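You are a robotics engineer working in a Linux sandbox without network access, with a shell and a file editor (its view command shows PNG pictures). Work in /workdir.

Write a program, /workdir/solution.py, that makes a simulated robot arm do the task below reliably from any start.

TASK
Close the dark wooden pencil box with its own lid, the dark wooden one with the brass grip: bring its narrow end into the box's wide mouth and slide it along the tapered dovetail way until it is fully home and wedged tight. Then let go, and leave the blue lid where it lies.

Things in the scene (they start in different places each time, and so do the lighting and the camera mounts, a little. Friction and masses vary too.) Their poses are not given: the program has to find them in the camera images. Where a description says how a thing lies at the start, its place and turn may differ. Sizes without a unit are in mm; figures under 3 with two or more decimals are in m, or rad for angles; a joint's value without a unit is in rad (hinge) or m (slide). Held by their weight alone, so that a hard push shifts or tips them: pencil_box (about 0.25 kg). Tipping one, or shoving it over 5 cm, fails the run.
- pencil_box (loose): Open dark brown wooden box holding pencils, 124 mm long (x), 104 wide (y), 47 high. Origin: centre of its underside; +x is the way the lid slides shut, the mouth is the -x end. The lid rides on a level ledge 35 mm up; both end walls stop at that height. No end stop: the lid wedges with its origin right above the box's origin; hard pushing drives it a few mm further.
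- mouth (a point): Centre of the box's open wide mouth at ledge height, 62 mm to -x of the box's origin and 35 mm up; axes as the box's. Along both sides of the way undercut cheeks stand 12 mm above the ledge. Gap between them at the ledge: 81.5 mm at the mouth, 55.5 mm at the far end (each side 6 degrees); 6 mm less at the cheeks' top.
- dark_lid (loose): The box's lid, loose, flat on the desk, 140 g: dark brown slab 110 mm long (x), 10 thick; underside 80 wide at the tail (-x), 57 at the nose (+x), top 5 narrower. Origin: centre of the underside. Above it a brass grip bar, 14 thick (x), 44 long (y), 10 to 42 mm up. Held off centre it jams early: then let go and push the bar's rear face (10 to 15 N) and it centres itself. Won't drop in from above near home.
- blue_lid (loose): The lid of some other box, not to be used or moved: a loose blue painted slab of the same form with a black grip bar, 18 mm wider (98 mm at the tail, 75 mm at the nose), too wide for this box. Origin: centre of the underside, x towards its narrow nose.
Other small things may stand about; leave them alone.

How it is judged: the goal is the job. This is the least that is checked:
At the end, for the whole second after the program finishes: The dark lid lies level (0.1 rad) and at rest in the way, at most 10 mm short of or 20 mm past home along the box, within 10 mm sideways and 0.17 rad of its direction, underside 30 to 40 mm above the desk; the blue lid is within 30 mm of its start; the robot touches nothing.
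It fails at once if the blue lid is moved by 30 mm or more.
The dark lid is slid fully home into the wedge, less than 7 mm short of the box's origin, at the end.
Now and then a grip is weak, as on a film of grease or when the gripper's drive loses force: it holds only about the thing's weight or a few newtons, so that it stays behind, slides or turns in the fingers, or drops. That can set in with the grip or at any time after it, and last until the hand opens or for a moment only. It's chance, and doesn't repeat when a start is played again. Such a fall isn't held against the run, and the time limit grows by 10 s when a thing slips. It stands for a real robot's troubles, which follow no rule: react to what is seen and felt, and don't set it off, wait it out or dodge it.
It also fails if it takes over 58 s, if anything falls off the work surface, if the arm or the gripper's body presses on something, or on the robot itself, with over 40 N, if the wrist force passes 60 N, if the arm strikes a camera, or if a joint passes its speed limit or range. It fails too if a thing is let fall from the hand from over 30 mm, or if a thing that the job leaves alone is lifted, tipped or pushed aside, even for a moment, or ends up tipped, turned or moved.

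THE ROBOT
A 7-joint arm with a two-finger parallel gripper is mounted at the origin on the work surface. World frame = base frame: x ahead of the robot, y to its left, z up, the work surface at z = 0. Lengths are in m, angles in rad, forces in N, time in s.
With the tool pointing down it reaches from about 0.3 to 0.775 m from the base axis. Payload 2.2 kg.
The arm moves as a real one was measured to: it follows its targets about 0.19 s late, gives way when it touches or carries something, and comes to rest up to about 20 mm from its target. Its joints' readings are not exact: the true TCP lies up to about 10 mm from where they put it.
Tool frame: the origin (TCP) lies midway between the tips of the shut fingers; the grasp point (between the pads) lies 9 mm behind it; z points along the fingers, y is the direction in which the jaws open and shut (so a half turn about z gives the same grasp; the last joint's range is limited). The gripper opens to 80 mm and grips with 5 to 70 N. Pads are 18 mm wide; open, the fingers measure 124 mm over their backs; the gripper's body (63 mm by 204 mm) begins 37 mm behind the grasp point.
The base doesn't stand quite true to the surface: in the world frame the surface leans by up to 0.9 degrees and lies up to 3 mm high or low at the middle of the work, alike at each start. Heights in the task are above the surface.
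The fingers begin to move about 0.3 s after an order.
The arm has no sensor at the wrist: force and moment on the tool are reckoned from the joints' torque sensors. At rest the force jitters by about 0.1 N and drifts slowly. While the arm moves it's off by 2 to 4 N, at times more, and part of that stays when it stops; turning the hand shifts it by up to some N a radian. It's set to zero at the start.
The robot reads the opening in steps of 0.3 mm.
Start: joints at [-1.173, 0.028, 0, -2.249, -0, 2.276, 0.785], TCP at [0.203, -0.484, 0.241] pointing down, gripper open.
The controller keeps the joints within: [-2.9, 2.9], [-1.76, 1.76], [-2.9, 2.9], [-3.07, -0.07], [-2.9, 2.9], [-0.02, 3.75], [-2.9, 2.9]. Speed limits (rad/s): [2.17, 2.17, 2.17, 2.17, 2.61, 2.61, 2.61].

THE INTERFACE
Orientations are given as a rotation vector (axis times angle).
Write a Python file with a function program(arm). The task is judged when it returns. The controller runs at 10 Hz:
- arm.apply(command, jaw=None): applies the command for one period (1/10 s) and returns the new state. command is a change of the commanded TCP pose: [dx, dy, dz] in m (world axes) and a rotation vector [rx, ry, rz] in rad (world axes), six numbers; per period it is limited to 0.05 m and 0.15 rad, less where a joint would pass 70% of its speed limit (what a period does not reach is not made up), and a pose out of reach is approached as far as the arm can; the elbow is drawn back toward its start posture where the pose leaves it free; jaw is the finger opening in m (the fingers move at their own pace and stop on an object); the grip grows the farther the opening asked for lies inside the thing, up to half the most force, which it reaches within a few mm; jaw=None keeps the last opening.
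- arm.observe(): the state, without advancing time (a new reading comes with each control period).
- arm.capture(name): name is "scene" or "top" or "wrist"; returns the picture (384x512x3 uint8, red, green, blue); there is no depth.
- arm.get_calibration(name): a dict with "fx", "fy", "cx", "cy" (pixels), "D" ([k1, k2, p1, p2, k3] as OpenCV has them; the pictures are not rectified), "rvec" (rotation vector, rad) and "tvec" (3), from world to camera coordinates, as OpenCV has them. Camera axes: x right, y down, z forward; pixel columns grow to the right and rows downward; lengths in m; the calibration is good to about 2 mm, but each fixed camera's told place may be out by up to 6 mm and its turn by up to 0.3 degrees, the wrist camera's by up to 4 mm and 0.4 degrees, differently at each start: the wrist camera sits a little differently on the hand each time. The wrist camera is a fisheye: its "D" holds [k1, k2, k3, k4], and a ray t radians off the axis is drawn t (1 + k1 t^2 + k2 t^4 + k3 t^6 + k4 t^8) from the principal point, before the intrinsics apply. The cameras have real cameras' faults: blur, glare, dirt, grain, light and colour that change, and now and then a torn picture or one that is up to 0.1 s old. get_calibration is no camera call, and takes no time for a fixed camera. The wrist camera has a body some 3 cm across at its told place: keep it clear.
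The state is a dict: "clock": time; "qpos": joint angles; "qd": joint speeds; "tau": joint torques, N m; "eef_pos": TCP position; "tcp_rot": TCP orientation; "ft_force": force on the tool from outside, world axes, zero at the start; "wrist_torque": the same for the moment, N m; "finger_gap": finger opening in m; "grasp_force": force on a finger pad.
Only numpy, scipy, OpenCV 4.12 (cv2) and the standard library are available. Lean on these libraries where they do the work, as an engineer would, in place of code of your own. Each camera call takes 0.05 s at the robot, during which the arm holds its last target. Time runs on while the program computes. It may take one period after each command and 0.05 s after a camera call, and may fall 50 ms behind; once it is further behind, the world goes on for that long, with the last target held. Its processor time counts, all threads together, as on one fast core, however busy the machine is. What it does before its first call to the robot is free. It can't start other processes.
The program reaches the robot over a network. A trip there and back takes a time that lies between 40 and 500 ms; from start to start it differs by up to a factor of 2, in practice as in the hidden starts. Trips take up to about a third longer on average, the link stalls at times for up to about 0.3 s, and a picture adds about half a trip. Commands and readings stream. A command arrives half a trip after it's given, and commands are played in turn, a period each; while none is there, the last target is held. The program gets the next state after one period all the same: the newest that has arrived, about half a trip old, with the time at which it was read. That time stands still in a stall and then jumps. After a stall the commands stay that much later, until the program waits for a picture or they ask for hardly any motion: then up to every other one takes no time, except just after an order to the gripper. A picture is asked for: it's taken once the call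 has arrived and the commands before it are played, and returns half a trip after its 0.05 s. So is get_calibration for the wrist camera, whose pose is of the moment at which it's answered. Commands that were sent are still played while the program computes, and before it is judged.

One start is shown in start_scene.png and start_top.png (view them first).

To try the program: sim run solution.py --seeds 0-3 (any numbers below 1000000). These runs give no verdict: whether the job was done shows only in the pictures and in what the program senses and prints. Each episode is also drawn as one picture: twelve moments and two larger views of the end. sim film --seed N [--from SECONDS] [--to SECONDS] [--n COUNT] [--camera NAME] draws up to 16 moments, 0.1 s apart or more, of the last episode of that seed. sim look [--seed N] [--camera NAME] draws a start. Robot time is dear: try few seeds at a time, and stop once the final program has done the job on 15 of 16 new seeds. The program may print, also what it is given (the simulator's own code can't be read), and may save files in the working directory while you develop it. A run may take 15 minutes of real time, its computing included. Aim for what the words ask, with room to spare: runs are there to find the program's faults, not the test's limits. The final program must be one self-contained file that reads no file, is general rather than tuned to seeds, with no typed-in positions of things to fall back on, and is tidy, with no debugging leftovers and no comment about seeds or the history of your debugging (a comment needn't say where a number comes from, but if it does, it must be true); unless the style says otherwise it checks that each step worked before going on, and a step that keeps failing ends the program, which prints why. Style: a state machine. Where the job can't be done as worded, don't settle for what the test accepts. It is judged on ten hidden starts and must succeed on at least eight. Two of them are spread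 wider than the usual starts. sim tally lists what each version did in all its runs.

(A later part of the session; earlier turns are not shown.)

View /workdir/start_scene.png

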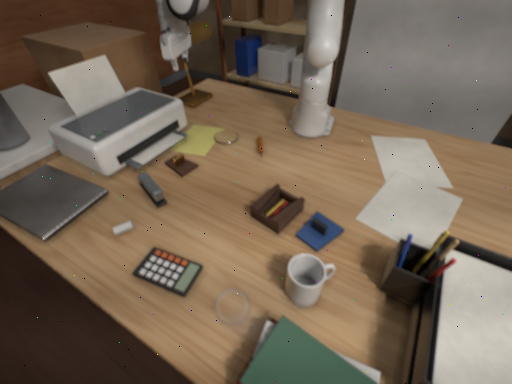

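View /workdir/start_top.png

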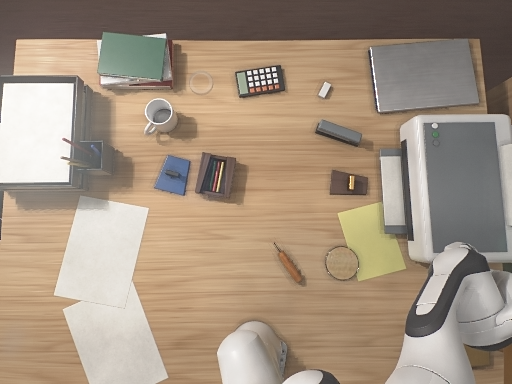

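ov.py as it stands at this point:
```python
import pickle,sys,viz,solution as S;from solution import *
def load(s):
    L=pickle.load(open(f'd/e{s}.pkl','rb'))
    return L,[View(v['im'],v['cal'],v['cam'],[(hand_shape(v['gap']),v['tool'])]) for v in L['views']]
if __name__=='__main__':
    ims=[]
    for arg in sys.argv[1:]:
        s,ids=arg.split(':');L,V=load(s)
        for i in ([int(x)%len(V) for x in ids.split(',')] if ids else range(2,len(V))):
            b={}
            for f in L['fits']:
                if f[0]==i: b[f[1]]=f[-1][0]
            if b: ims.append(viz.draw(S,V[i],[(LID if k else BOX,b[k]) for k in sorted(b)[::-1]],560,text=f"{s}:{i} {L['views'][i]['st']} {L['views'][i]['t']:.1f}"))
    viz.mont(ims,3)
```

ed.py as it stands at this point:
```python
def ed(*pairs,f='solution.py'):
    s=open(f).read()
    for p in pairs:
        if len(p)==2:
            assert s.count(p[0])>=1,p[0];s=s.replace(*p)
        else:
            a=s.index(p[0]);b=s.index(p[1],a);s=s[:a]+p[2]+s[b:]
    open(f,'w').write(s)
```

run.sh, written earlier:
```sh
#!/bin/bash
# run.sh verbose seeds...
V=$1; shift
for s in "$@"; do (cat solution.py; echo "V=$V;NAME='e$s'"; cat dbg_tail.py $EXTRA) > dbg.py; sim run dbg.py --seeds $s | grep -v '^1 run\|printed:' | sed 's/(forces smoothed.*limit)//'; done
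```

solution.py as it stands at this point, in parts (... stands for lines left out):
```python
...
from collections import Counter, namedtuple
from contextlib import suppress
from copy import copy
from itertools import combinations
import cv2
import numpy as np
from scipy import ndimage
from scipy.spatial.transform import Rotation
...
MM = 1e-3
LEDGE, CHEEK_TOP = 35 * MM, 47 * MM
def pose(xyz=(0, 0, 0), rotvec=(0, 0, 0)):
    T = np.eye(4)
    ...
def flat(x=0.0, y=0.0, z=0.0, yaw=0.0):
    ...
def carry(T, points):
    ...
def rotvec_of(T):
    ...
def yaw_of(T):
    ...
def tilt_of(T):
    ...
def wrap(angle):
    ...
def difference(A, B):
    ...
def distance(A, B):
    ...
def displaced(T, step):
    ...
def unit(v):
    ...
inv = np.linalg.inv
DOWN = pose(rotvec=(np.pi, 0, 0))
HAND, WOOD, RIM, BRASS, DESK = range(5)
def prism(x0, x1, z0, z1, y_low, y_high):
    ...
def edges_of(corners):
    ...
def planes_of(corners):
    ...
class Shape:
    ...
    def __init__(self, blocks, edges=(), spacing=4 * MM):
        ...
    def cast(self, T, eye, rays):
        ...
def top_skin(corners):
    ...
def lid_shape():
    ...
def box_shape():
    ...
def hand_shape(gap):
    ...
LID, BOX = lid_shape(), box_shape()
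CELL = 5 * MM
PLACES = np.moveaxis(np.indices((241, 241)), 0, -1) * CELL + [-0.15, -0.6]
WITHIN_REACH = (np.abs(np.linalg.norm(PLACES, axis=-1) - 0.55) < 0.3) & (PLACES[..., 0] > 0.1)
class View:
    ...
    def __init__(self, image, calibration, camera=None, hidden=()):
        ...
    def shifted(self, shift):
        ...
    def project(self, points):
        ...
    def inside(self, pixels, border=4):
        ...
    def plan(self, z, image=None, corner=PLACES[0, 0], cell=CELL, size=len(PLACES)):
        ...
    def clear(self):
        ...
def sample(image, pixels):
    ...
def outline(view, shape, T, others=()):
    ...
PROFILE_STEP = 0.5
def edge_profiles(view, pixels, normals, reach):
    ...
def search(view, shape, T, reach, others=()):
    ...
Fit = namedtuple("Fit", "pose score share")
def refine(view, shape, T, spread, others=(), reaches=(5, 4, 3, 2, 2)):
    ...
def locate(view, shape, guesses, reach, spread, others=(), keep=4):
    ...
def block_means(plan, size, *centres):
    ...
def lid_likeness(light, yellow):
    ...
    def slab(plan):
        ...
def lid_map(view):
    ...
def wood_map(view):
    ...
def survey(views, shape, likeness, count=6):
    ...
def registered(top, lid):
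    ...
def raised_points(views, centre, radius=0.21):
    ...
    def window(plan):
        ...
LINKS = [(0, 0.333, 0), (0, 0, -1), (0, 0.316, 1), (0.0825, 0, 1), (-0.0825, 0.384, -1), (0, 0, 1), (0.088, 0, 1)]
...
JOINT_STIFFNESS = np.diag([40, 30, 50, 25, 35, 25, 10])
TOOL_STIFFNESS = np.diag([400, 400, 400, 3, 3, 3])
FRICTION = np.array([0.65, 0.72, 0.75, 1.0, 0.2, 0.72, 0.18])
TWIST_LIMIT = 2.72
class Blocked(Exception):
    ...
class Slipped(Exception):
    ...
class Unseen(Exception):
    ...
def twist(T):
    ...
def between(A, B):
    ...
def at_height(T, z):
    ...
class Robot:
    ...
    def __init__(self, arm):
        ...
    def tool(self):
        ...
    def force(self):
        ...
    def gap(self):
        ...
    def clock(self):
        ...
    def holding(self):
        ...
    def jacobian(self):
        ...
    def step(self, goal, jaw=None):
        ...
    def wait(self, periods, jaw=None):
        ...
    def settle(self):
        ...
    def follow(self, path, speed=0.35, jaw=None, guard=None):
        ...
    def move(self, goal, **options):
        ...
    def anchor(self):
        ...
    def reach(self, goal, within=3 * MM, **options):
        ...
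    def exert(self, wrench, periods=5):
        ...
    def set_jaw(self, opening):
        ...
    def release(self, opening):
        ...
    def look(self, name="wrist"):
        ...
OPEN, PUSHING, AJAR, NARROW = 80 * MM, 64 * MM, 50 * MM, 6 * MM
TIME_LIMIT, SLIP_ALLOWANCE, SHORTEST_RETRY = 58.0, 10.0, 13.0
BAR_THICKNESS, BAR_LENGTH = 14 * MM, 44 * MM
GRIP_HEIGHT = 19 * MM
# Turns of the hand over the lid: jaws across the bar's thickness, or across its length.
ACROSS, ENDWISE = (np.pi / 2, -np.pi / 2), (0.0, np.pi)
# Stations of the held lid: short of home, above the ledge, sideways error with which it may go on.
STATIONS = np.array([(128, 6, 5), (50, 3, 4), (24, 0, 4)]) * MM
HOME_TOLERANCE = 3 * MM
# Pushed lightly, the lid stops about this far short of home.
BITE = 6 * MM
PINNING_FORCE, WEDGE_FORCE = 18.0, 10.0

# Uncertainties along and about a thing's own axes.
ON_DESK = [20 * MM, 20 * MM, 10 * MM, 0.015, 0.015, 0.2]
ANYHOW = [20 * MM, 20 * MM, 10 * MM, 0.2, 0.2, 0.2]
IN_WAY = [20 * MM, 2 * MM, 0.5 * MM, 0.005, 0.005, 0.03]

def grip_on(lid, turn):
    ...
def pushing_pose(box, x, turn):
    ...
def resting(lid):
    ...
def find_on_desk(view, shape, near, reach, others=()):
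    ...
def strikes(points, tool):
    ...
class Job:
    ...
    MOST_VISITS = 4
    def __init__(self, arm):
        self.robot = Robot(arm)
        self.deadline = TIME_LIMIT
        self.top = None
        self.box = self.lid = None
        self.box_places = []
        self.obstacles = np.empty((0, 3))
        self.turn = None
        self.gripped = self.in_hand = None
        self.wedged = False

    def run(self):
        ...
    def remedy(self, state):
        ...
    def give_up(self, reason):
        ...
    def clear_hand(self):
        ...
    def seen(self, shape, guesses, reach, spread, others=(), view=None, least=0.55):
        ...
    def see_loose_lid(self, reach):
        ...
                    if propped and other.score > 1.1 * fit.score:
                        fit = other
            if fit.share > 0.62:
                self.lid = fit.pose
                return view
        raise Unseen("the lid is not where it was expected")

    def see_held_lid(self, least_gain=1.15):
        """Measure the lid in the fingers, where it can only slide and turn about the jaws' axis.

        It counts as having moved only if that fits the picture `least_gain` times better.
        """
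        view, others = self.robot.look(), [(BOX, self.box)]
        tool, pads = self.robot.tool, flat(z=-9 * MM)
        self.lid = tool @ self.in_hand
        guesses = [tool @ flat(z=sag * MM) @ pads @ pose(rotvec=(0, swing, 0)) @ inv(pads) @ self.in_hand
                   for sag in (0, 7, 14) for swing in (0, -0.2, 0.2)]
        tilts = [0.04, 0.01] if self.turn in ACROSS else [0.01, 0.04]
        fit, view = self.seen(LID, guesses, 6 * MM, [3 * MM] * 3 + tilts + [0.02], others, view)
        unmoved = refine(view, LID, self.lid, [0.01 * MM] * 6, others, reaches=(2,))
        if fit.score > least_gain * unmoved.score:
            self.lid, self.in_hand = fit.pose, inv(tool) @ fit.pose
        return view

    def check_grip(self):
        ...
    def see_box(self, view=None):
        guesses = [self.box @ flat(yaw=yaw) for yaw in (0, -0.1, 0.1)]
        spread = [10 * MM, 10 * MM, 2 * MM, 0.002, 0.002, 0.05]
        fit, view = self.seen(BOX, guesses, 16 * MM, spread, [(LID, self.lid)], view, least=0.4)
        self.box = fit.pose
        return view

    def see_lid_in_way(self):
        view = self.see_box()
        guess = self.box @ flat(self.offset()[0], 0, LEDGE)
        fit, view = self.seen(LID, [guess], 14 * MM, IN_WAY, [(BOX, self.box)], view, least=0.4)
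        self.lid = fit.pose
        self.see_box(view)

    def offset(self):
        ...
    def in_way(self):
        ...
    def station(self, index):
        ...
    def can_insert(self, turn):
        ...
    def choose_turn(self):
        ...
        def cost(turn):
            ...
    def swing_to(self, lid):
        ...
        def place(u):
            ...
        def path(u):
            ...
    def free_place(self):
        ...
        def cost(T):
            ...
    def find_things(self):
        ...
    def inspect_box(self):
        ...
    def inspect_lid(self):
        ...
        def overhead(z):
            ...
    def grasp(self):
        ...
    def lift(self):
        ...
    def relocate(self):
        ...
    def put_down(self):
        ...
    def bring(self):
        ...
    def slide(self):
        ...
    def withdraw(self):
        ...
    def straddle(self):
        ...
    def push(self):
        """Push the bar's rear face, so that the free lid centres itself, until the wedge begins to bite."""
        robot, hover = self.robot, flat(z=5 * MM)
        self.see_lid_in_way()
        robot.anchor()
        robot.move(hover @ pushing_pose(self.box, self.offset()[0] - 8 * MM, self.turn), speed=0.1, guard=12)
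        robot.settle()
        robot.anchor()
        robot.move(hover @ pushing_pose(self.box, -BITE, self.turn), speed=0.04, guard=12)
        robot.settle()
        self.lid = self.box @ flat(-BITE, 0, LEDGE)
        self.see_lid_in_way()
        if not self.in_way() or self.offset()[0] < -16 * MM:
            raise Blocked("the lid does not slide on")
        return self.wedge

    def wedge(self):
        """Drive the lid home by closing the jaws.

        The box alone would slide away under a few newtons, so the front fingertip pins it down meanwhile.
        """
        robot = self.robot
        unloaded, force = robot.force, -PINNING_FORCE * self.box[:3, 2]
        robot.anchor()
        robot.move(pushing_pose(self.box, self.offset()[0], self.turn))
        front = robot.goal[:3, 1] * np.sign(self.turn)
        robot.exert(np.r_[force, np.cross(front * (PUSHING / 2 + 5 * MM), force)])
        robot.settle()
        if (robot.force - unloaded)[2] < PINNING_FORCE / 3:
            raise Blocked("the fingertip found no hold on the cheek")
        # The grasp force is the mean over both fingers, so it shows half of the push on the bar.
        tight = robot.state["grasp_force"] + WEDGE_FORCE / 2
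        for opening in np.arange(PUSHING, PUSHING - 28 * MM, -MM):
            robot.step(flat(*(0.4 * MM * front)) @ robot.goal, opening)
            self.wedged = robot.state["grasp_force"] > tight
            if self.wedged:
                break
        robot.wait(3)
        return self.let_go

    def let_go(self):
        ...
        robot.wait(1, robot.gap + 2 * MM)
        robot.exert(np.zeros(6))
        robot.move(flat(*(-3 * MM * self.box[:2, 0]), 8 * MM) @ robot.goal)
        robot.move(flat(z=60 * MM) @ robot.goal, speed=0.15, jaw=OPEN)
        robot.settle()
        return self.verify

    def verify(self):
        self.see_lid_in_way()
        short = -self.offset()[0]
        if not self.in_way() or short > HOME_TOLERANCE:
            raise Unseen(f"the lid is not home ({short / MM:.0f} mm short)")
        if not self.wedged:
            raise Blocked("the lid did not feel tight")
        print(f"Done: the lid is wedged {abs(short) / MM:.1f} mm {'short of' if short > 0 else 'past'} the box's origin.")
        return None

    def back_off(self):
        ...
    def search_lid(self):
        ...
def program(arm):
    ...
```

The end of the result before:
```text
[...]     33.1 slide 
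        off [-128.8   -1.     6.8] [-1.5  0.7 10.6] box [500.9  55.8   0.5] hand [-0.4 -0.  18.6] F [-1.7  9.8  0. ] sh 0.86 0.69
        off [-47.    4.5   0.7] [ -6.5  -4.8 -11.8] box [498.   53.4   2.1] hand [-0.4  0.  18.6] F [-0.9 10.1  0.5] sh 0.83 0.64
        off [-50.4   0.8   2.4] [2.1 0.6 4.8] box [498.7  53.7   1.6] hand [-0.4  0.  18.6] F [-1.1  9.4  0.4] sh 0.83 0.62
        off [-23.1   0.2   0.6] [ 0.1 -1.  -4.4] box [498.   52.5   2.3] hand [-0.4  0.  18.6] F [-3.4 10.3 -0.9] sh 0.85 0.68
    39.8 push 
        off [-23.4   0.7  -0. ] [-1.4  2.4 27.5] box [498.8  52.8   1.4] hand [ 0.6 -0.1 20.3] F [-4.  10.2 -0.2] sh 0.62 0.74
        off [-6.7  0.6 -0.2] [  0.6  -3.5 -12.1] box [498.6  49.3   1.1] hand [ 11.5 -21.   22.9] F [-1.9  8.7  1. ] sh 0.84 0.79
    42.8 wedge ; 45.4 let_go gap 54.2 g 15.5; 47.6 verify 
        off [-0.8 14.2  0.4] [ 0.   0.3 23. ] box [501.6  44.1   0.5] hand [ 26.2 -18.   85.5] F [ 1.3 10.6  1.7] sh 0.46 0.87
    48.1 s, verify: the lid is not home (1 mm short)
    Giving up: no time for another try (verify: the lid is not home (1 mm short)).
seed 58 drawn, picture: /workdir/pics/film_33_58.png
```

```bash
cd /workdir; cat > st.py <<'E'
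import sys;from ov import *
np.set_printoptions(linewidth=220,formatter={'float':lambda x:'%6.1f'%x})
L,V=load(sys.argv[1]);a,b=map(float,sys.argv[2:4]);B=[f[-1][0] for f in L['fits'] if not f[1] and L['views'][f[0]]['t']<=a+.3][-1]
for g,lead,h,s,st in L['steps'][::2]:
    if a<s['clock']<b: print('%.1f'%s['clock'],st,(inv(B)@g)[:3,3]*1e3,carry(inv(B),s['eef_pos'])*1e3,s['ft_force']@B[:3,:3],'%.1f %.1f'%(s['finger_gap']*1e3,s['grasp_force']))
E
python3 st.py 5 28 34; echo; python3 st.py 3 36.5 40.2; echo; python3 st.py 58 24.2 30; python3 - <<'E'
from ov import *
for s in (1,2,3,5,49,58):
    L,V=load(s);o=[]
    for i,isl,g,re,sp,ot,(T,sc,sh) in L['fits']:
        if isl and L['views'][i]['st'] in('slide','bring'):
            u=refine(V[i],LID,g[0],[1e-5]*6,[(BOX,ot[0])],reaches=(2,));o.append('%.2f/%.2f'%(sc/u.score,u.share))
    print(s,*o)
E
```

```text
28.1 wedge [  10.0  -25.2   55.2] [   9.2  -25.3   56.9] [  -0.2   -6.0    0.2] 64.0 0.4
28.3 wedge [  12.4  -25.0   50.2] [   9.2  -25.3   56.6] [   0.5   -5.6    0.0] 64.0 0.2
28.5 wedge [  12.4  -25.0   50.2] [   9.7  -24.5   53.4] [  -3.1   -7.4   12.5] 64.0 6.7
28.7 wedge [  12.4  -25.0   50.2] [  10.5  -24.2   53.1] [  -2.6   -5.3   12.7] 64.0 5.7
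28.9 wedge [  12.4  -25.0   50.2] [  10.3  -24.2   52.7] [  -3.8   -5.8   20.1] 64.0 9.5
29.1 wedge [  12.4  -25.0   50.2] [  10.3  -24.2   52.6] [  -4.0   -6.0   21.7] 64.0 10.5
29.3 wedge [  13.2  -25.3   50.1] [  10.3  -24.1   52.6] [  -4.1   -6.1   22.0] 64.0 10.5
29.5 wedge [  13.9  -25.7   50.1] [  10.3  -24.2   52.6] [  -4.9   -6.3   22.2] 64.0 10.7
29.7 wedge [  14.6  -26.0   50.0] [  11.0  -24.4   52.5] [  -4.4   -7.4   22.0] 62.7 10.2
29.9 wedge [  15.3  -26.3   49.9] [  11.9  -24.7   52.4] [  -3.7   -7.0   20.6] 60.9 10.9
30.1 wedge [  16.1  -26.6   49.9] [  13.5  -24.9   52.5] [  -2.9   -5.7   20.9] 58.8 12.4
30.3 wedge [  16.8  -27.0   49.8] [  14.2  -24.7   52.5] [  -3.4   -5.0   21.5] 57.0 15.2
30.5 wedge [  17.5  -27.3   49.8] [  14.5  -24.1   52.4] [  -2.9   -4.4   21.5] 55.0 14.3
30.7 wedge [  18.3  -27.6   49.7] [  14.8  -23.6   52.4] [  -2.9   -4.2   21.3] 52.9 13.6
30.9 wedge [  19.0  -27.9   49.6] [  15.1  -23.2   52.4] [  -2.7   -3.9   20.7] 51.1 12.4
31.1 wedge [  19.7  -28.3   49.6] [  15.2  -22.9   52.4] [  -2.9   -3.8   20.8] 49.0 11.9
31.3 wedge [  20.4  -28.6   49.5] [  15.5  -22.8   52.4] [  -3.1   -3.8   21.2] 47.0 11.5
31.5 wedge [  21.2  -28.9   49.4] [  16.1  -22.8   52.3] [  -2.6   -4.3   20.6] 44.9 11.9
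31.7 wedge [  21.9  -29.2   49.4] [  16.8  -22.9   52.2] [  -2.8   -4.4   20.3] 43.1 12.0
31.9 wedge [  22.6  -29.6   49.3] [  17.5  -23.0   52.1] [  -3.2   -4.2   20.4] 41.0 11.5
32.1 wedge [  22.6  -29.6   49.3] [  18.3  -23.2   52.0] [  -3.3   -4.3   21.0] 39.2 11.2
32.3 let_go [  22.6  -29.6   49.3] [  18.8  -23.3   51.8] [  -3.2   -4.7   21.1] 37.4 11.9
32.5 let_go [  22.6  -29.6   49.3] [  19.0  -23.3   51.8] [  -3.9   -4.9   20.6] 37.2 11.8
32.7 let_go [  22.6  -29.6   49.3] [  19.4  -23.4   52.2] [  -1.9   -4.4   11.3] 39.7 5.6
32.9 let_go [  21.8  -29.6   51.4] [  20.1  -23.8   52.6] [   0.1   -4.7    2.7] 40.0 1.7
33.1 let_go [  19.6  -29.6   57.3] [  20.7  -25.0   52.7] [   1.5   -4.7    0.5] 40.0 0.4
33.3 let_go [  19.6  -29.6   69.2] [  21.3  -25.9   54.1] [   2.2   -4.8   -0.9] 40.0 0.0
33.5 let_go [  19.5  -29.7   93.7] [  22.7  -25.7   60.1] [   1.0   -5.6   -2.2] 40.2 0.2
33.7 let_go [  19.5  -29.8  114.0] [  25.4  -24.8   80.0] [   1.5   -5.7    0.2] 58.0 0.0
33.9 let_go [  19.5  -29.8  117.3] [  26.0  -24.3  105.6] [   1.8   -5.0    0.2] 76.9 0.0

36.7 wedge [  14.7   24.1   53.9] [  12.9   23.8   55.2] [  -0.3   -0.1   -1.1] 64.0 0.0
36.9 wedge [  19.7   25.0   50.2] [  14.1   24.1   55.4] [  -0.9   -0.6   -0.7] 64.0 0.0
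37.1 wedge [  19.7   25.0   50.2] [  17.6   25.6   52.6] [   1.4   -0.0   -0.6] 64.0 0.0
37.3 wedge [  19.7   25.0   50.2] [  18.0   26.1   49.3] [  -1.5   -0.3    9.2] 64.0 4.8
37.5 wedge [  19.7   25.0   50.2] [  17.8   26.1   49.0] [  -2.0   -0.0   16.5] 64.0 8.5
37.7 wedge [  19.7   25.0   50.2] [  17.8   26.1   49.0] [  -2.2   -0.1   17.1] 64.0 8.9
37.9 wedge [  20.4   25.3   50.1] [  17.8   26.1   49.0] [  -2.4   -0.1   17.1] 64.0 8.9
38.1 wedge [  21.1   25.7   50.1] [  17.9   26.1   49.0] [  -3.0   -0.3   17.2] 64.0 9.0
38.3 wedge [  21.8   26.0   50.0] [  18.3   26.2   49.1] [  -3.3   -1.8   17.4] 62.4 13.3
38.5 wedge [  22.2   26.1   50.0] [  17.9   25.8   49.1] [  -4.2   -3.0   17.4] 60.6 13.8
38.7 wedge [  22.2   26.1   50.0] [  17.6   25.2   49.1] [  -3.7   -2.6   17.5] 58.6 14.2
38.9 let_go [  22.2   26.1   50.0] [  17.5   25.1   49.1] [  -3.9   -2.6   17.4] 58.3 14.5
39.1 let_go [  22.2   26.1   50.0] [  17.8   25.0   49.3] [  -3.6   -2.7   12.6] 59.6 6.8
39.3 let_go [  22.2   26.1   50.0] [  18.3   24.9   49.8] [  -0.8   -1.7    3.8] 60.6 2.0
39.5 let_go [  20.0   26.1   55.9] [  19.1   25.4   50.4] [   0.1   -0.7   -1.0] 60.6 0.3
39.7 let_go [  19.3   26.0   61.3] [  19.8   25.6   51.9] [  -0.4   -0.5   -1.1] 60.6 0.4
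39.9 let_go [  19.5   25.6   81.6] [  21.0   25.6   57.3] [  -2.2   -0.9   -1.6] 60.6 0.4
40.1 let_go [  19.7   25.3  106.1] [  24.2   25.2   73.4] [  -0.2   -0.4   -2.9] 72.2 0.0

24.5 grasp [-174.9   76.7   67.9] [-175.5   76.4   72.7] [   2.9    4.7    1.5] 80.0 0.0
24.7 grasp [-174.6   76.6   67.9] [-176.1   76.8   72.6] [   2.5    5.1    1.8] 78.9 0.0
24.9 grasp [-174.3   76.4   67.9] [-176.0   76.7   72.3] [   2.3    5.7    0.7] 60.9 0.0
25.1 grasp [-173.9   76.2   67.9] [-175.4   76.2   72.0] [   1.4    5.4    1.3] 50.3 0.0
25.3 grasp [-173.5   76.0   67.9] [-174.6   76.1   71.8] [   2.7    6.8    1.7] 50.1 0.0
25.5 grasp [-173.1   75.8   67.9] [-174.0   76.0   71.6] [   2.5    7.0    0.1] 50.1 0.0
25.7 grasp [-172.7   75.7   67.9] [-173.5   75.8   71.4] [   1.6    9.1    1.8] 50.1 0.0
25.9 grasp [-172.5   75.5   67.9] [-172.8   75.1   71.2] [  -1.1    9.0    0.3] 50.1 0.0
26.1 grasp [-172.4   75.5   67.9] [-172.5   74.7   71.2] [  -2.9    9.2    1.6] 50.1 0.0
26.3 grasp [-172.7   75.3   62.0] [-172.6   74.7   71.2] [  -1.5    9.5   -0.3] 50.1 0.0
26.5 grasp [-172.7   75.3   62.0] [-172.8   74.6   70.1] [  -2.1    9.6    1.2] 50.1 0.0
26.7 grasp [-172.7   75.3   62.0] [-173.6   74.2   67.1] [  -2.0   10.1    0.7] 50.1 0.0
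26.9 grasp [-172.7   75.3   62.0] [-173.8   74.1   66.5] [  -2.3    9.8    1.2] 50.1 0.0
27.3 grasp [-174.2   74.8   60.7] [-173.8   74.1   66.5] [  -2.3    9.9    1.1] 50.1 0.0
27.4 grasp [-175.2   76.2   47.3] [-173.7   74.2   66.1] [  -2.4    9.5    1.4] 50.1 0.0
27.7 grasp [-176.3   77.8   32.4] [-174.7   74.5   57.2] [  -2.6    9.2    1.0] 50.1 0.0
27.9 grasp [-177.0   78.9   22.1] [-174.4   75.7   51.9] [  -2.8    9.6    0.8] 50.1 0.0
28.1 grasp [-177.1   79.1   20.5] [-176.1   77.6   40.9] [  -2.8   10.4    0.1] 50.1 0.0
28.3 grasp [-177.1   79.1   20.5] [-177.5   78.6   27.2] [  -2.4    9.3    1.6] 50.1 0.0
28.5 grasp [-177.1   79.1   20.5] [-177.1   79.2   19.6] [  -3.0    9.3    1.8] 50.1 0.0
28.7 grasp [-177.1   79.1   20.5] [-176.3   79.9   18.9] [  -2.2    9.3    1.3] 50.1 0.0
28.9 grasp [-177.1   79.1   20.5] [-176.3   80.2   19.0] [  -2.1    9.3    1.3] 50.1 0.0
29.1 grasp [-177.1   79.1   20.5] [-176.2   80.2   19.1] [  -2.0    9.5    1.4] 50.1 0.0
29.3 grasp [-177.1   79.1   20.5] [-176.2   80.2   19.1] [  -2.1    9.4    1.5] 41.5 0.0
29.5 grasp [-177.1   79.1   20.5] [-176.2   80.1   19.1] [  -2.1    9.4    1.6] 21.9 0.0
29.7 grasp [-177.1   79.1   20.5] [-176.0   80.3   19.2] [  -2.6    9.5    1.8] 13.9 34.9
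29.9 lift [-177.2   79.0   31.4] [-176.0   80.3   19.2] [  -2.6    9.5    1.8] 13.9 34.9
1 1.06/0.84 1.08/0.80 1.15/0.66 1.08/0.91
2 1.04/0.95 1.04/0.95 1.07/0.93 1.10/0.91
3 1.09/0.93 1.07/0.95 1.16/0.88 1.03/1.00 0.99/1.00
5 1.00/0.84 1.05/0.82 1.18/0.76 1.06/0.84 1.08/0.83
49 1.05/0.86 1.03/0.91 1.07/0.90 0.99/0.88
58 1.02/0.83 1.01/0.85 1.01/0.83 1.01/0.83 0.97/0.88
```

```bash
cd /workdir; python3 - <<'E'
from ed import ed
ed(('least_gain=1.15','least_gain=1.35'),
('''        guess = self.box @ flat(self.offset()[0], 0, LEDGE)
        fit, view = self.seen(LID, [guess], 14 * MM, IN_WAY,''','''        guesses = [self.box @ flat(x + step * MM, 0, LEDGE) for step in range(-18, 19, 4)]
        fit, view = self.seen(LID, guesses, 2 * MM, IN_WAY,'''),
('''    def see_lid_in_way(self):
''','''    def see_lid_in_way(self):
        x = self.offset()[0]
'''),
('self.robot, flat(z=5 * MM)','self.robot, flat(z=7 * MM)'),
('< -16 * MM','< -20 * MM'),
('''        unloaded, force = robot.force,''','''        short, unloaded, force = -self.offset()[0], robot.force,'''),
('pushing_pose(self.box, self.offset()[0], self.turn))','pushing_pose(self.box, -short, self.turn))'),
('        tight = robot.state','    def verify','''        pinned, push = robot.state["grasp_force"], 0.0
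        for opening in np.arange(PUSHING, PUSHING - short - 14 * MM, -MM):
            robot.step(flat(*(0.3 * MM * front)) @ robot.goal, opening)
            push = max(push, 2 * (robot.state["grasp_force"] - pinned))
            if push > WEDGE_FORCE:
                break
        for _ in range(4):
            robot.wait(1)
            push = max(push, 2 * (robot.state["grasp_force"] - pinned))
        self.wedge_force = max(self.wedge_force, push)
        self.lid = self.box @ flat(z=LEDGE)
        return self.let_go

    def let_go(self):
        """Take the load off, and draw the rear finger back from the bar before rising."""
        robot = self.robot
        robot.wait(1, robot.gap + 4 * MM)
        robot.exert(np.zeros(6), 4)
        robot.move(flat(*(-5 * MM * self.box[:2, 0]), 10 * MM) @ robot.goal)
        robot.wait(3, OPEN)
        robot.move(flat(z=60 * MM) @ robot.goal, speed=0.15)
        robot.settle()
        return self.verify

'''),
('self.wedged = False','self.wedge_force = 0.0'),('if not self.wedged:','if self.wedge_force < WEDGE_FORCE / 2:'),
('18.0, 10.0','20.0, 9.0'),
('''        print(f"Done: the lid is wedged {abs(short) / MM:.1f} mm {'short of' if short > 0 else 'past'} the box's origin.")''','''        print(f"Done: the lid is wedged with {self.wedge_force:.0f} N, {-short / MM:+.1f} mm from home.")'''),
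('HOME_TOLERANCE = 3 * MM','HOME_TOLERANCE = 3.5 * MM'),
)
E
cat > inj.py <<'E'
# test harness only: loosen the jaws once, STEP periods into a state
WHEN={'e6':('lift',1),'e7':('bring',12),'e8':('slide',19),'e9':('slide',31),'e10':('slide',4),'e11':('bring',17),'e12':('slide',15)}[NAME]
_s=Robot.step;_c=[0]
def step(s,goal,jaw=None):
    if _L.get('st')==WHEN[0]:
        _c[0]+=1
        if _c[0]==WHEN[1]: jaw=0.0146;print('[loosen %.1f]'%s.clock)
        if _c[0]==WHEN[1]+(8 if WHEN[0]=='lift' else 3): jaw=0.0
    return _s(s,goal,jaw)
Robot.step=step
E
EXTRA=inj.py ./run.sh 0 6 7 8 9 | cut -c1-210
```

```text
seed 6: ran (43.09 s, 2.49 s of it while the program computed)
  peaks : {'wrist_N': 24.22, 'joint_speed': 0.41}
    0.0 find_things ; 0.3 inspect_box ; 4.4 inspect_lid ;     cloud 1219 [0, 0, 0, 0] 0.10
    9.4 grasp turn 1.6; 14.2 lift gap 13.9 g 34.9; [loosen 14.2]
    15.7 s, lift: the lid slipped out of the fingers
    15.7 back_off ; 18.3 grasp turn 1.6; 22.3 lift gap 13.9 g 35.0; 24.1 bring ;     off [-138.8   -3.7   13.4] [ 4.   9.2 -5.3] box [550.8 -36.2   2.9] hand [-0.   0.  18.9] F [-6.  -5.4 -0.2] sh 0.91 0.85
    27.2 slide 
        off [-127.4    0.8    6. ] [ 1.4 -1.2 12.1] box [550.9 -36.2   2.7] hand [-0.   0.  18.9] F [-6.  -5.1 -0.6] sh 0.95 0.90
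        off [-48.1   0.8   1.9] [ 7.5 -7.  -5.1] box [550.9 -38.    3.2] hand [-0.   0.  18.9] F [-6.  -5.6 -1.1] sh 0.91 0.83
        off [-24.9  -2.3   0.6] [-8.   2.7  5.2] box [550.9 -38.7   3.3] hand [-0.   0.  18.9] F [-7.6 -4.4 -1.3] sh 0.94 0.76
    33.2 push 
        off [-23.9  -2.4  -0.5] [ 0.1 -0.1 15.9] box [549.9 -38.6   4.1] hand [ 0.8 -0.9 19.8] F [-6.4 -4.5 -0.3] sh 0.76 0.77
        off [-6.5  3.   0.2] [-0.2  1.   2.4] box [551.6 -42.7   2.5] hand [ 11.6 -22.2  26.7] F [-7.9 -2.7  1.2] sh 0.80 0.64
    36.1 wedge ; 38.9 let_go gap 53.4 g 18.6; 41.4 verify 
        off [-0.2  1.8 -0.1] [-0.2  0.1 -4.1] box [555.  -47.    3.2] hand [ 19.3 -13.6  85.3] F [-6.9 -4.8  0.1] sh 0.79 0.90
    Done: the lid is wedged with 16 N, -0.2 mm from home.
seed 6 drawn, picture: /workdir/pics/film_34_6.png
seed 7: ran (43.83 s, 2.34 s of it while the program computed)
  peaks : {'wrist_N': 23.51, 'joint_speed': 0.5}
    0.0 find_things ; 0.3 inspect_box ; 4.4 inspect_lid ;     cloud 352 [0, 0, 0, 0] 0.10
    8.8 grasp turn 1.6; 12.6 lift gap 13.9 g 35.0; 14.3 bring ; [loosen 15.4]
    16.2 s, bring: the lid slipped out of the fingers
    16.2 back_off ; 18.9 grasp turn 1.6; 23.0 lift gap 13.9 g 35.0; 24.5 bring ;     off [-137.4   -4.5   10.3] [-5.7  0.6  8.8] box [506.6 138.    3.1] hand [ 3.3  0.  18.2] F [-2.6 -1.7 -1.8] sh 0.95 0.89
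    26.9 slide 
        off [-127.4   -1.1    5.9] [-6.8 -6.2  5.7] box [506.3 138.3   3.1] hand [ 3.3  0.  18.2] F [-3.5 -2.9 -1.3] sh 0.95 0.97
        off [-49.1   4.5   1.4] [  1.6   0.2 -12.9] box [505.1 135.8   3.6] hand [ 3.3  0.  18.2] F [-5.3 -1.2 -1. ] sh 0.93 0.99
        off [-48.7  -0.5   2.2] [-1.8  0.   5. ] box [504.9 135.9   3.8] hand [ 3.3  0.  18.2] F [-3.9 -1.3 -1.8] sh 0.93 0.98
        off [-24.1   0.5   0.8] [ 0.7 -1.2 -5.2] box [504.8 135.3   3.7] hand [ 3.3  0.  18.2] F [-4.7 -0.5 -0.7] sh 0.91 0.96
    33.7 push 
        off [-24.    0.   -0.1] [-0.5  0.7 -4.6] box [504.7 135.1   3.9] hand [ 3.  -1.9 19.7] F [-3.6 -1.   1. ] sh 0.82 0.99
        off [-9.   2.8 -0.2] [ 0.5 -3.3 -4.5] box [505.  132.3   3.3] hand [ 14.7 -23.7  26.4] F [-4.8 -1.8  0.6] sh 0.83 0.90
    36.6 wedge ; 39.7 let_go gap 50.6 g 18.6; 42.2 verify 
        off [-0.7  1.7 -0. ] [ 0.1 -0.1  0.1] box [507.4 127.7   2.7] hand [15.9 -9.  87.6] F [-3.5 -1.7 -1.1] sh 1.00 0.94
    Done: the lid is wedged with 16 N, -0.7 mm from home.
seed 7 drawn, picture: /workdir/pics/film_35_7.png
seed 8: ran (35.49 s, 2.36 s of it while the program computed)
  peaks : {'wrist_N': 21.61, 'joint_speed': 0.33}
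    0.0 find_things ; 0.3 inspect_box ; 4.9 inspect_lid ;     cloud 672 [0, 0, 0, 0] 0.10
    9.0 grasp turn -1.6; 13.5 lift gap 13.9 g 35.0; 15.2 bring ;     off [-138.4   -4.6    7.6] [15.6 20.3 15.2] box [722.8 -24.7   1. ] hand [ 0.5  0.  15.6] F [ 0.6  1.8 -2.3] sh 0.95 0.91
    18.8 slide 
        off [-128.9    0.3    7.7] [-14.7   4.5 -18.3] box [722.7 -24.4   1.6] hand [ 0.5  0.  15.6] F [-0.4  2.6 -1.6] sh 0.98 0.90
    [loosen 20.9]
        off [-47.3   2.1   2.9] [ 17.1 -14.6 -19.2] box [722.  -27.7   2.3] hand [ 1.1  0.3 18.6] F [-1.9  1.2  1.4] sh 1.00 0.93
        off [-22.9  -1.8   3.1] [-19.   -0.9  14. ] box [721.9 -28.3   2.5] hand [ 1.1  0.3 18.6] F [-1.3  2.4  3.2] sh 1.00 0.99
        off [-22.6  -1.4   2.5] [-1.5 -3.7  3.7] box [721.7 -28.4   2.5] hand [ 1.1  0.3 18.6] F [-0.3  1.1  4.1] sh 1.00 0.98
    25.1 push 
        off [-23.   -0.8  -0.4] [-1.1 -1.3 11.3] box [721.5 -28.4   3.9] hand [ 2.  -1.4 12.9] F [0.7 1.5 0.3] sh 0.76 0.98
        off [-7.1 -0.5  0.1] [ 0.1  4.1 -6.2] box [722.8 -30.3   4.2] hand [16.4 24.2 24.3] F [0.5 0.9 1. ] sh 0.88 1.00
    28.2 wedge ; 31.4 let_go gap 49.5 g 15.5; 33.9 verify 
        off [0.2 1.1 0.1] [0.3 2.6 4.8] box [725.5 -31.1   4.1] hand [16.2 13.3 85.1] F [ 1.8 -0.8  0.3] sh 1.00 0.98
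    Done: the lid is wedged with 11 N, +0.2 mm from home.
seed 8 drawn, picture: /workdir/pics/film_36_8.png
seed 9: ran (34.61 s, 2.26 s of it while the program computed)
  peaks : {'wrist_N': 22.92, 'joint_speed': 0.55}
    0.0 find_things ; 0.3 inspect_box ; 4.3 inspect_lid ;     cloud 310 [0, 0, 0, 0] 0.10
    8.3 grasp turn 1.6; 12.7 lift gap 13.9 g 34.9; 14.3 bring ;     off [-138.    -6.6   12.6] [-18.9  49.7 -12.4] box [571.9 -59.6   0.9] hand [-2.3 -0.  17.6] F [-4.   3.3 -3.1] sh 0.86 0.94
    18.8 slide 
        off [-128.9    1.     6.9] [-6.1 -5.9 -2. ] box [572.3 -59.3   0.6] hand [-2.3  0.  17.6] F [-4.3  2.1 -2.5] sh 0.89 0.96
        off [-45.8   2.3   0.1] [3.7 2.8 8.7] box [570.9 -61.5   2.5] hand [-2.3 -0.  17.6] F [-4.8  3.6 -3.4] sh 0.83 0.91
    [loosen 22.3]
        off [-25.2  -1.3  -2.5] [-28.2  -2.2  -4.5] box [571.4 -62.2   2.1] hand [-2.3 -1.1 24.5] F [-5.1  3.6 -0.5] sh 0.94 0.89
    24.6 push 
        off [-25.2  -0.9  -0.1] [ -0.8  -0.6 -24.9] box [571.7 -62.1   1.9] hand [-1.7 -0.6 21.2] F [-4.4  2.5 -1.3] sh 0.68 0.95
        off [-6.4  0.1  0. ] [-0.2 -1.1  2. ] box [572.6 -64.4   1.5] hand [ 12.  -22.5  25.4] F [-5.5  2.9  0.6] sh 0.88 0.98
    27.6 wedge ; 30.5 let_go gap 52.4 g 16.6; 33.0 verify 
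        off [-0.3  1.  -0.4] [ 0.3 -0.4  6.1] box [577.4 -69.9   1. ] hand [ 16.4 -11.6  86.8] F [-3.5  2.  -0.8] sh 1.00 0.99
    Done: the lid is wedged with 15 N, -0.3 mm from home.
seed 9 drawn, picture: /workdir/pics/film_37_9.png
```

```bash
cd /workdir; sed -i "s/else 3)/else 5)/; s/'e12':('slide',15)/'e12':('slide',16)/" inj.py; EXTRA=inj.py ./run.sh 0 10 11 12 | cut -c1-210
```

```text
seed 10: ran (49.78 s, 2.72 s of it while the program computed)
  peaks : {'wrist_N': 25.39, 'joint_speed': 0.33}
    0.0 find_things ; 0.2 inspect_box ; 4.2 inspect_lid ;     cloud 1796 [0, 0, 0, 0] 0.10
    7.9 grasp turn 1.6; 12.3 lift gap 13.9 g 35.0; 13.0 s, lift: the lid slipped out of the fingers
    13.0 back_off ; 15.7 grasp turn 1.6; 19.5 lift gap 13.9 g 35.0; 20.9 bring ;     off [-140.4    3.1   11.8] [ 10.1  31.4 -23.8] box [584.4 -71.9  -2.3] hand [ 0.1  0.  19.2] F [ 2.7 -0.9 -1.4] sh 0.93 0.95
    24.0 slide 
    [loosen 24.4]
        off [-120.9    0.5   -6.6] [-2.6 -5.4 -9.5] box [584.1 -71.4  -2.4] hand [ 1.8  5.5 33.2] F [ 2.4 -0.9  0.6] sh 0.60 0.92
    25.3 s, slide: the lid slipped out of the fingers
    25.3 back_off ; 28.1 grasp turn 1.6; 31.9 lift gap 13.9 g 35.0; 33.4 bring ;     off [-136.1   -0.9   10.7] [-10.4   6.3   9.7] box [585.7 -71.8  -2.4] hand [-2.1 -0.  21. ] F [ 3.2 -2.4 -1.4] sh 0.96 0.96
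    34.8 slide 
        off [-128.     0.8    6.3] [-2.7 -0.6 -2.7] box [585.4 -71.7  -2.3] hand [-2.1  0.  21. ] F [ 2.6 -1.5 -0.4] sh 0.96 0.97
        off [-47.5   2.1   1.1] [-0.7 -2.1  1.4] box [583.4 -73.6  -1.5] hand [-2.1 -0.  21. ] F [ 1.3 -0.9 -1.7] sh 0.90 0.99
        off [-24.2  -0.1   0.1] [-0.9 -0.3  1.8] box [583.5 -74.2  -1.8] hand [-2.1 -0.  21. ] F [ 1.8 -1.5 -0.7] sh 0.91 0.98
    40.3 push 
        off [-22.8   1.1   0.1] [0.  0.9 0. ] box [583.5 -74.2  -1.4] hand [-1.2 -0.7 22. ] F [ 2.4 -1.  -0.3] sh 0.84 0.99
        off [-6.1  2.3  0. ] [-0.3  1.7  2.1] box [582.6 -76.1  -1.9] hand [ 16.8 -24.3  26.3] F [ 0.8 -3.1  1.8] sh 0.97 0.93
    43.1 wedge ; 45.8 let_go gap 54.4 g 19.5; 48.2 verify 
        off [-0.4  2.   0.1] [-0.  -0.   5.8] box [583.4 -81.3  -3.4] hand [ 13.9 -13.1  86.7] F [ 2.  -1.8 -0.9] sh 0.96 0.98
    Done: the lid is wedged with 17 N, -0.4 mm from home.
seed 10 drawn, picture: /workdir/pics/film_38_10.png
seed 11: ran (48.57 s, 2.46 s of it while the program computed)
  peaks : {'wrist_N': 24.46, 'joint_speed': 0.59}
    0.0 find_things ; 0.2 inspect_box ; 4.0 inspect_lid ;     cloud 270 [0, 0, 0, 0] 0.10
    8.1 grasp turn -1.6; 11.9 lift gap 13.9 g 34.5; 13.5 bring ; [loosen 15.1]
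    16.1 s, bring: the lid slipped out of the fingers
    16.1 back_off ; 18.6 grasp turn 1.6; 26.6 lift gap 13.9 g 35.0; 28.0 bring ;     off [-140.9   -3.1    9.4] [ 0.1  2.6 14.2] box [482.8 -73.   -0.7] hand [ 0.5  0.  19.5] F [ 0.8  2.4 -0.3] sh 0.95 0.90
    31.2 slide 
        off [-126.     5.5    5.7] [-0.9 -2.5 11.4] box [482.6 -73.5  -0.7] hand [ 0.5  0.  19.5] F [ 1.5  2.  -0.6] sh 0.95 0.98
        off [-126.8   -5.6    6.1] [-0.2 -0.9 -8.8] box [482.2 -73.3  -0.6] hand [ 0.5 -0.  19.5] F [ 0.5  3.8 -0.8] sh 0.95 0.91
        off [-129.4    3.7    5.9] [1.9 0.  7. ] box [482.5 -73.2  -0.6] hand [ 0.5 -0.  19.5] F [ 0.5  2.1 -0.8] sh 0.96 0.97
        off [-46.8   1.2   1.3] [  1.9   5.5 -27.2] box [480.5 -75.1  -0. ] hand [ 0.5  0.  19.5] F [ 0.7  1.6 -1.3] sh 0.95 0.99
        off [-25.   -0.1  -0.2] [-3.1  0.8 14.7] box [480.9 -75.7  -0.6] hand [ 0.5  0.  19.5] F [ 0.4  2.9 -1.3] sh 1.00 0.93
    38.5 push 
        off [-24.9   0.5  -0.3] [-0.8 -1.8 14.9] box [481.1 -75.9  -0.8] hand [-0.2 -1.8 20.9] F [-0.4  3.5  0.6] sh 0.79 0.98
        off [-6.4  2.5 -0.1] [ 0.4 -2.3  5.1] box [478.9 -78.6  -2. ] hand [ 13.8 -24.   26. ] F [1.5 0.6 1.6] sh 0.94 1.00
    41.5 wedge ; 44.4 let_go gap 52.4 g 19.6; 46.9 verify 
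        off [-1.9  2.5  0.3] [0.1 2.7 2.4] box [481.4 -85.2  -3.8] hand [ 13.9 -10.   88.1] F [2.  2.  1.6] sh 0.91 0.98
    Done: the lid is wedged with 17 N, -1.9 mm from home.
seed 11 drawn, picture: /workdir/pics/film_39_11.png
seed 12: ran (39.48 s, 2.33 s of it while the program computed)
  peaks : {'wrist_N': 22.32, 'joint_speed': 0.65}
    0.0 find_things ; 0.3 inspect_box ; 4.8 inspect_lid ;     cloud 1130 [0, 0, 0, 0] 0.10
    10.6 grasp turn 1.6; 15.1 lift gap 13.9 g 35.0; 16.7 bring ;     off [-121.2  -23.8   20.8] [-10.   14.3  39.5] box [486.6 172.7   4.5] hand [ 2.7  0.  16.8] F [ 0.6  1.2 -2.2] sh 0.81 0.89
    21.0 slide 
        off [-126.2   -3.5    4.9] [-6.  -4.5 15.8] box [485.8 174.8   5.2] hand [ 2.7  0.  16.8] F [ 0.7  1.2 -1.8] sh 0.82 0.80
    [loosen 22.7]
        off [-47.8   1.6  -3.5] [-21.7  -1.5 -13.4] box [485.8 172.6   6.3] hand [ 1.6  0.  27.9] F [-0.4 -0.8  6. ] sh 0.89 0.90
        off [-51.    0.1  -2.5] [6.8 0.2 5.8] box [485.9 173.1   6.3] hand [ 1.6  0.  27.9] F [-0.  -0.  -1.6] sh 0.89 0.83
        off [-51.7   0.3   0.7] [-8.2  1.4 15. ] box [486.3 172.7   6.2] hand [ 1.6  0.  27.9] F [ 1.2  0.3 -1.1] sh 0.85 0.83
        off [-24.7  -0.7   1.4] [-3.3  3.8  1.1] box [487.1 172.1   5.9] hand [ 1.6  0.  27.9] F [ 0.8  0.9 -1.7] sh 0.86 0.88
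    28.7 push 
        off [-22.9  -0.5  -0.1] [ -0.6   0.4 -16.3] box [487.1 172.4   6.1] hand [ 2.  -0.8 30.4] F [1.  0.9 0.5] sh 0.88 0.95
        off [-7.   0.5  0.1] [-0.   0.5 -0.6] box [487.4 168.8   4.8] hand [ 12.3 -20.9  26. ] F [-0.6 -0.5  0.4] sh 0.85 0.98
    31.6 wedge ; 35.3 let_go gap 44.9 g 12.1; 37.9 verify 
        off [-0.6  0.8 -0.7] [ 0.5 -0.2  1.5] box [494.9 161.6   5.6] hand [17.2 -5.9 86. ] F [ 1.  -0.7  0. ] sh 1.00 0.99
    Done: the lid is wedged with 7 N, -0.6 mm from home.
seed 12 drawn, picture: /workdir/pics/film_40_12.png
```

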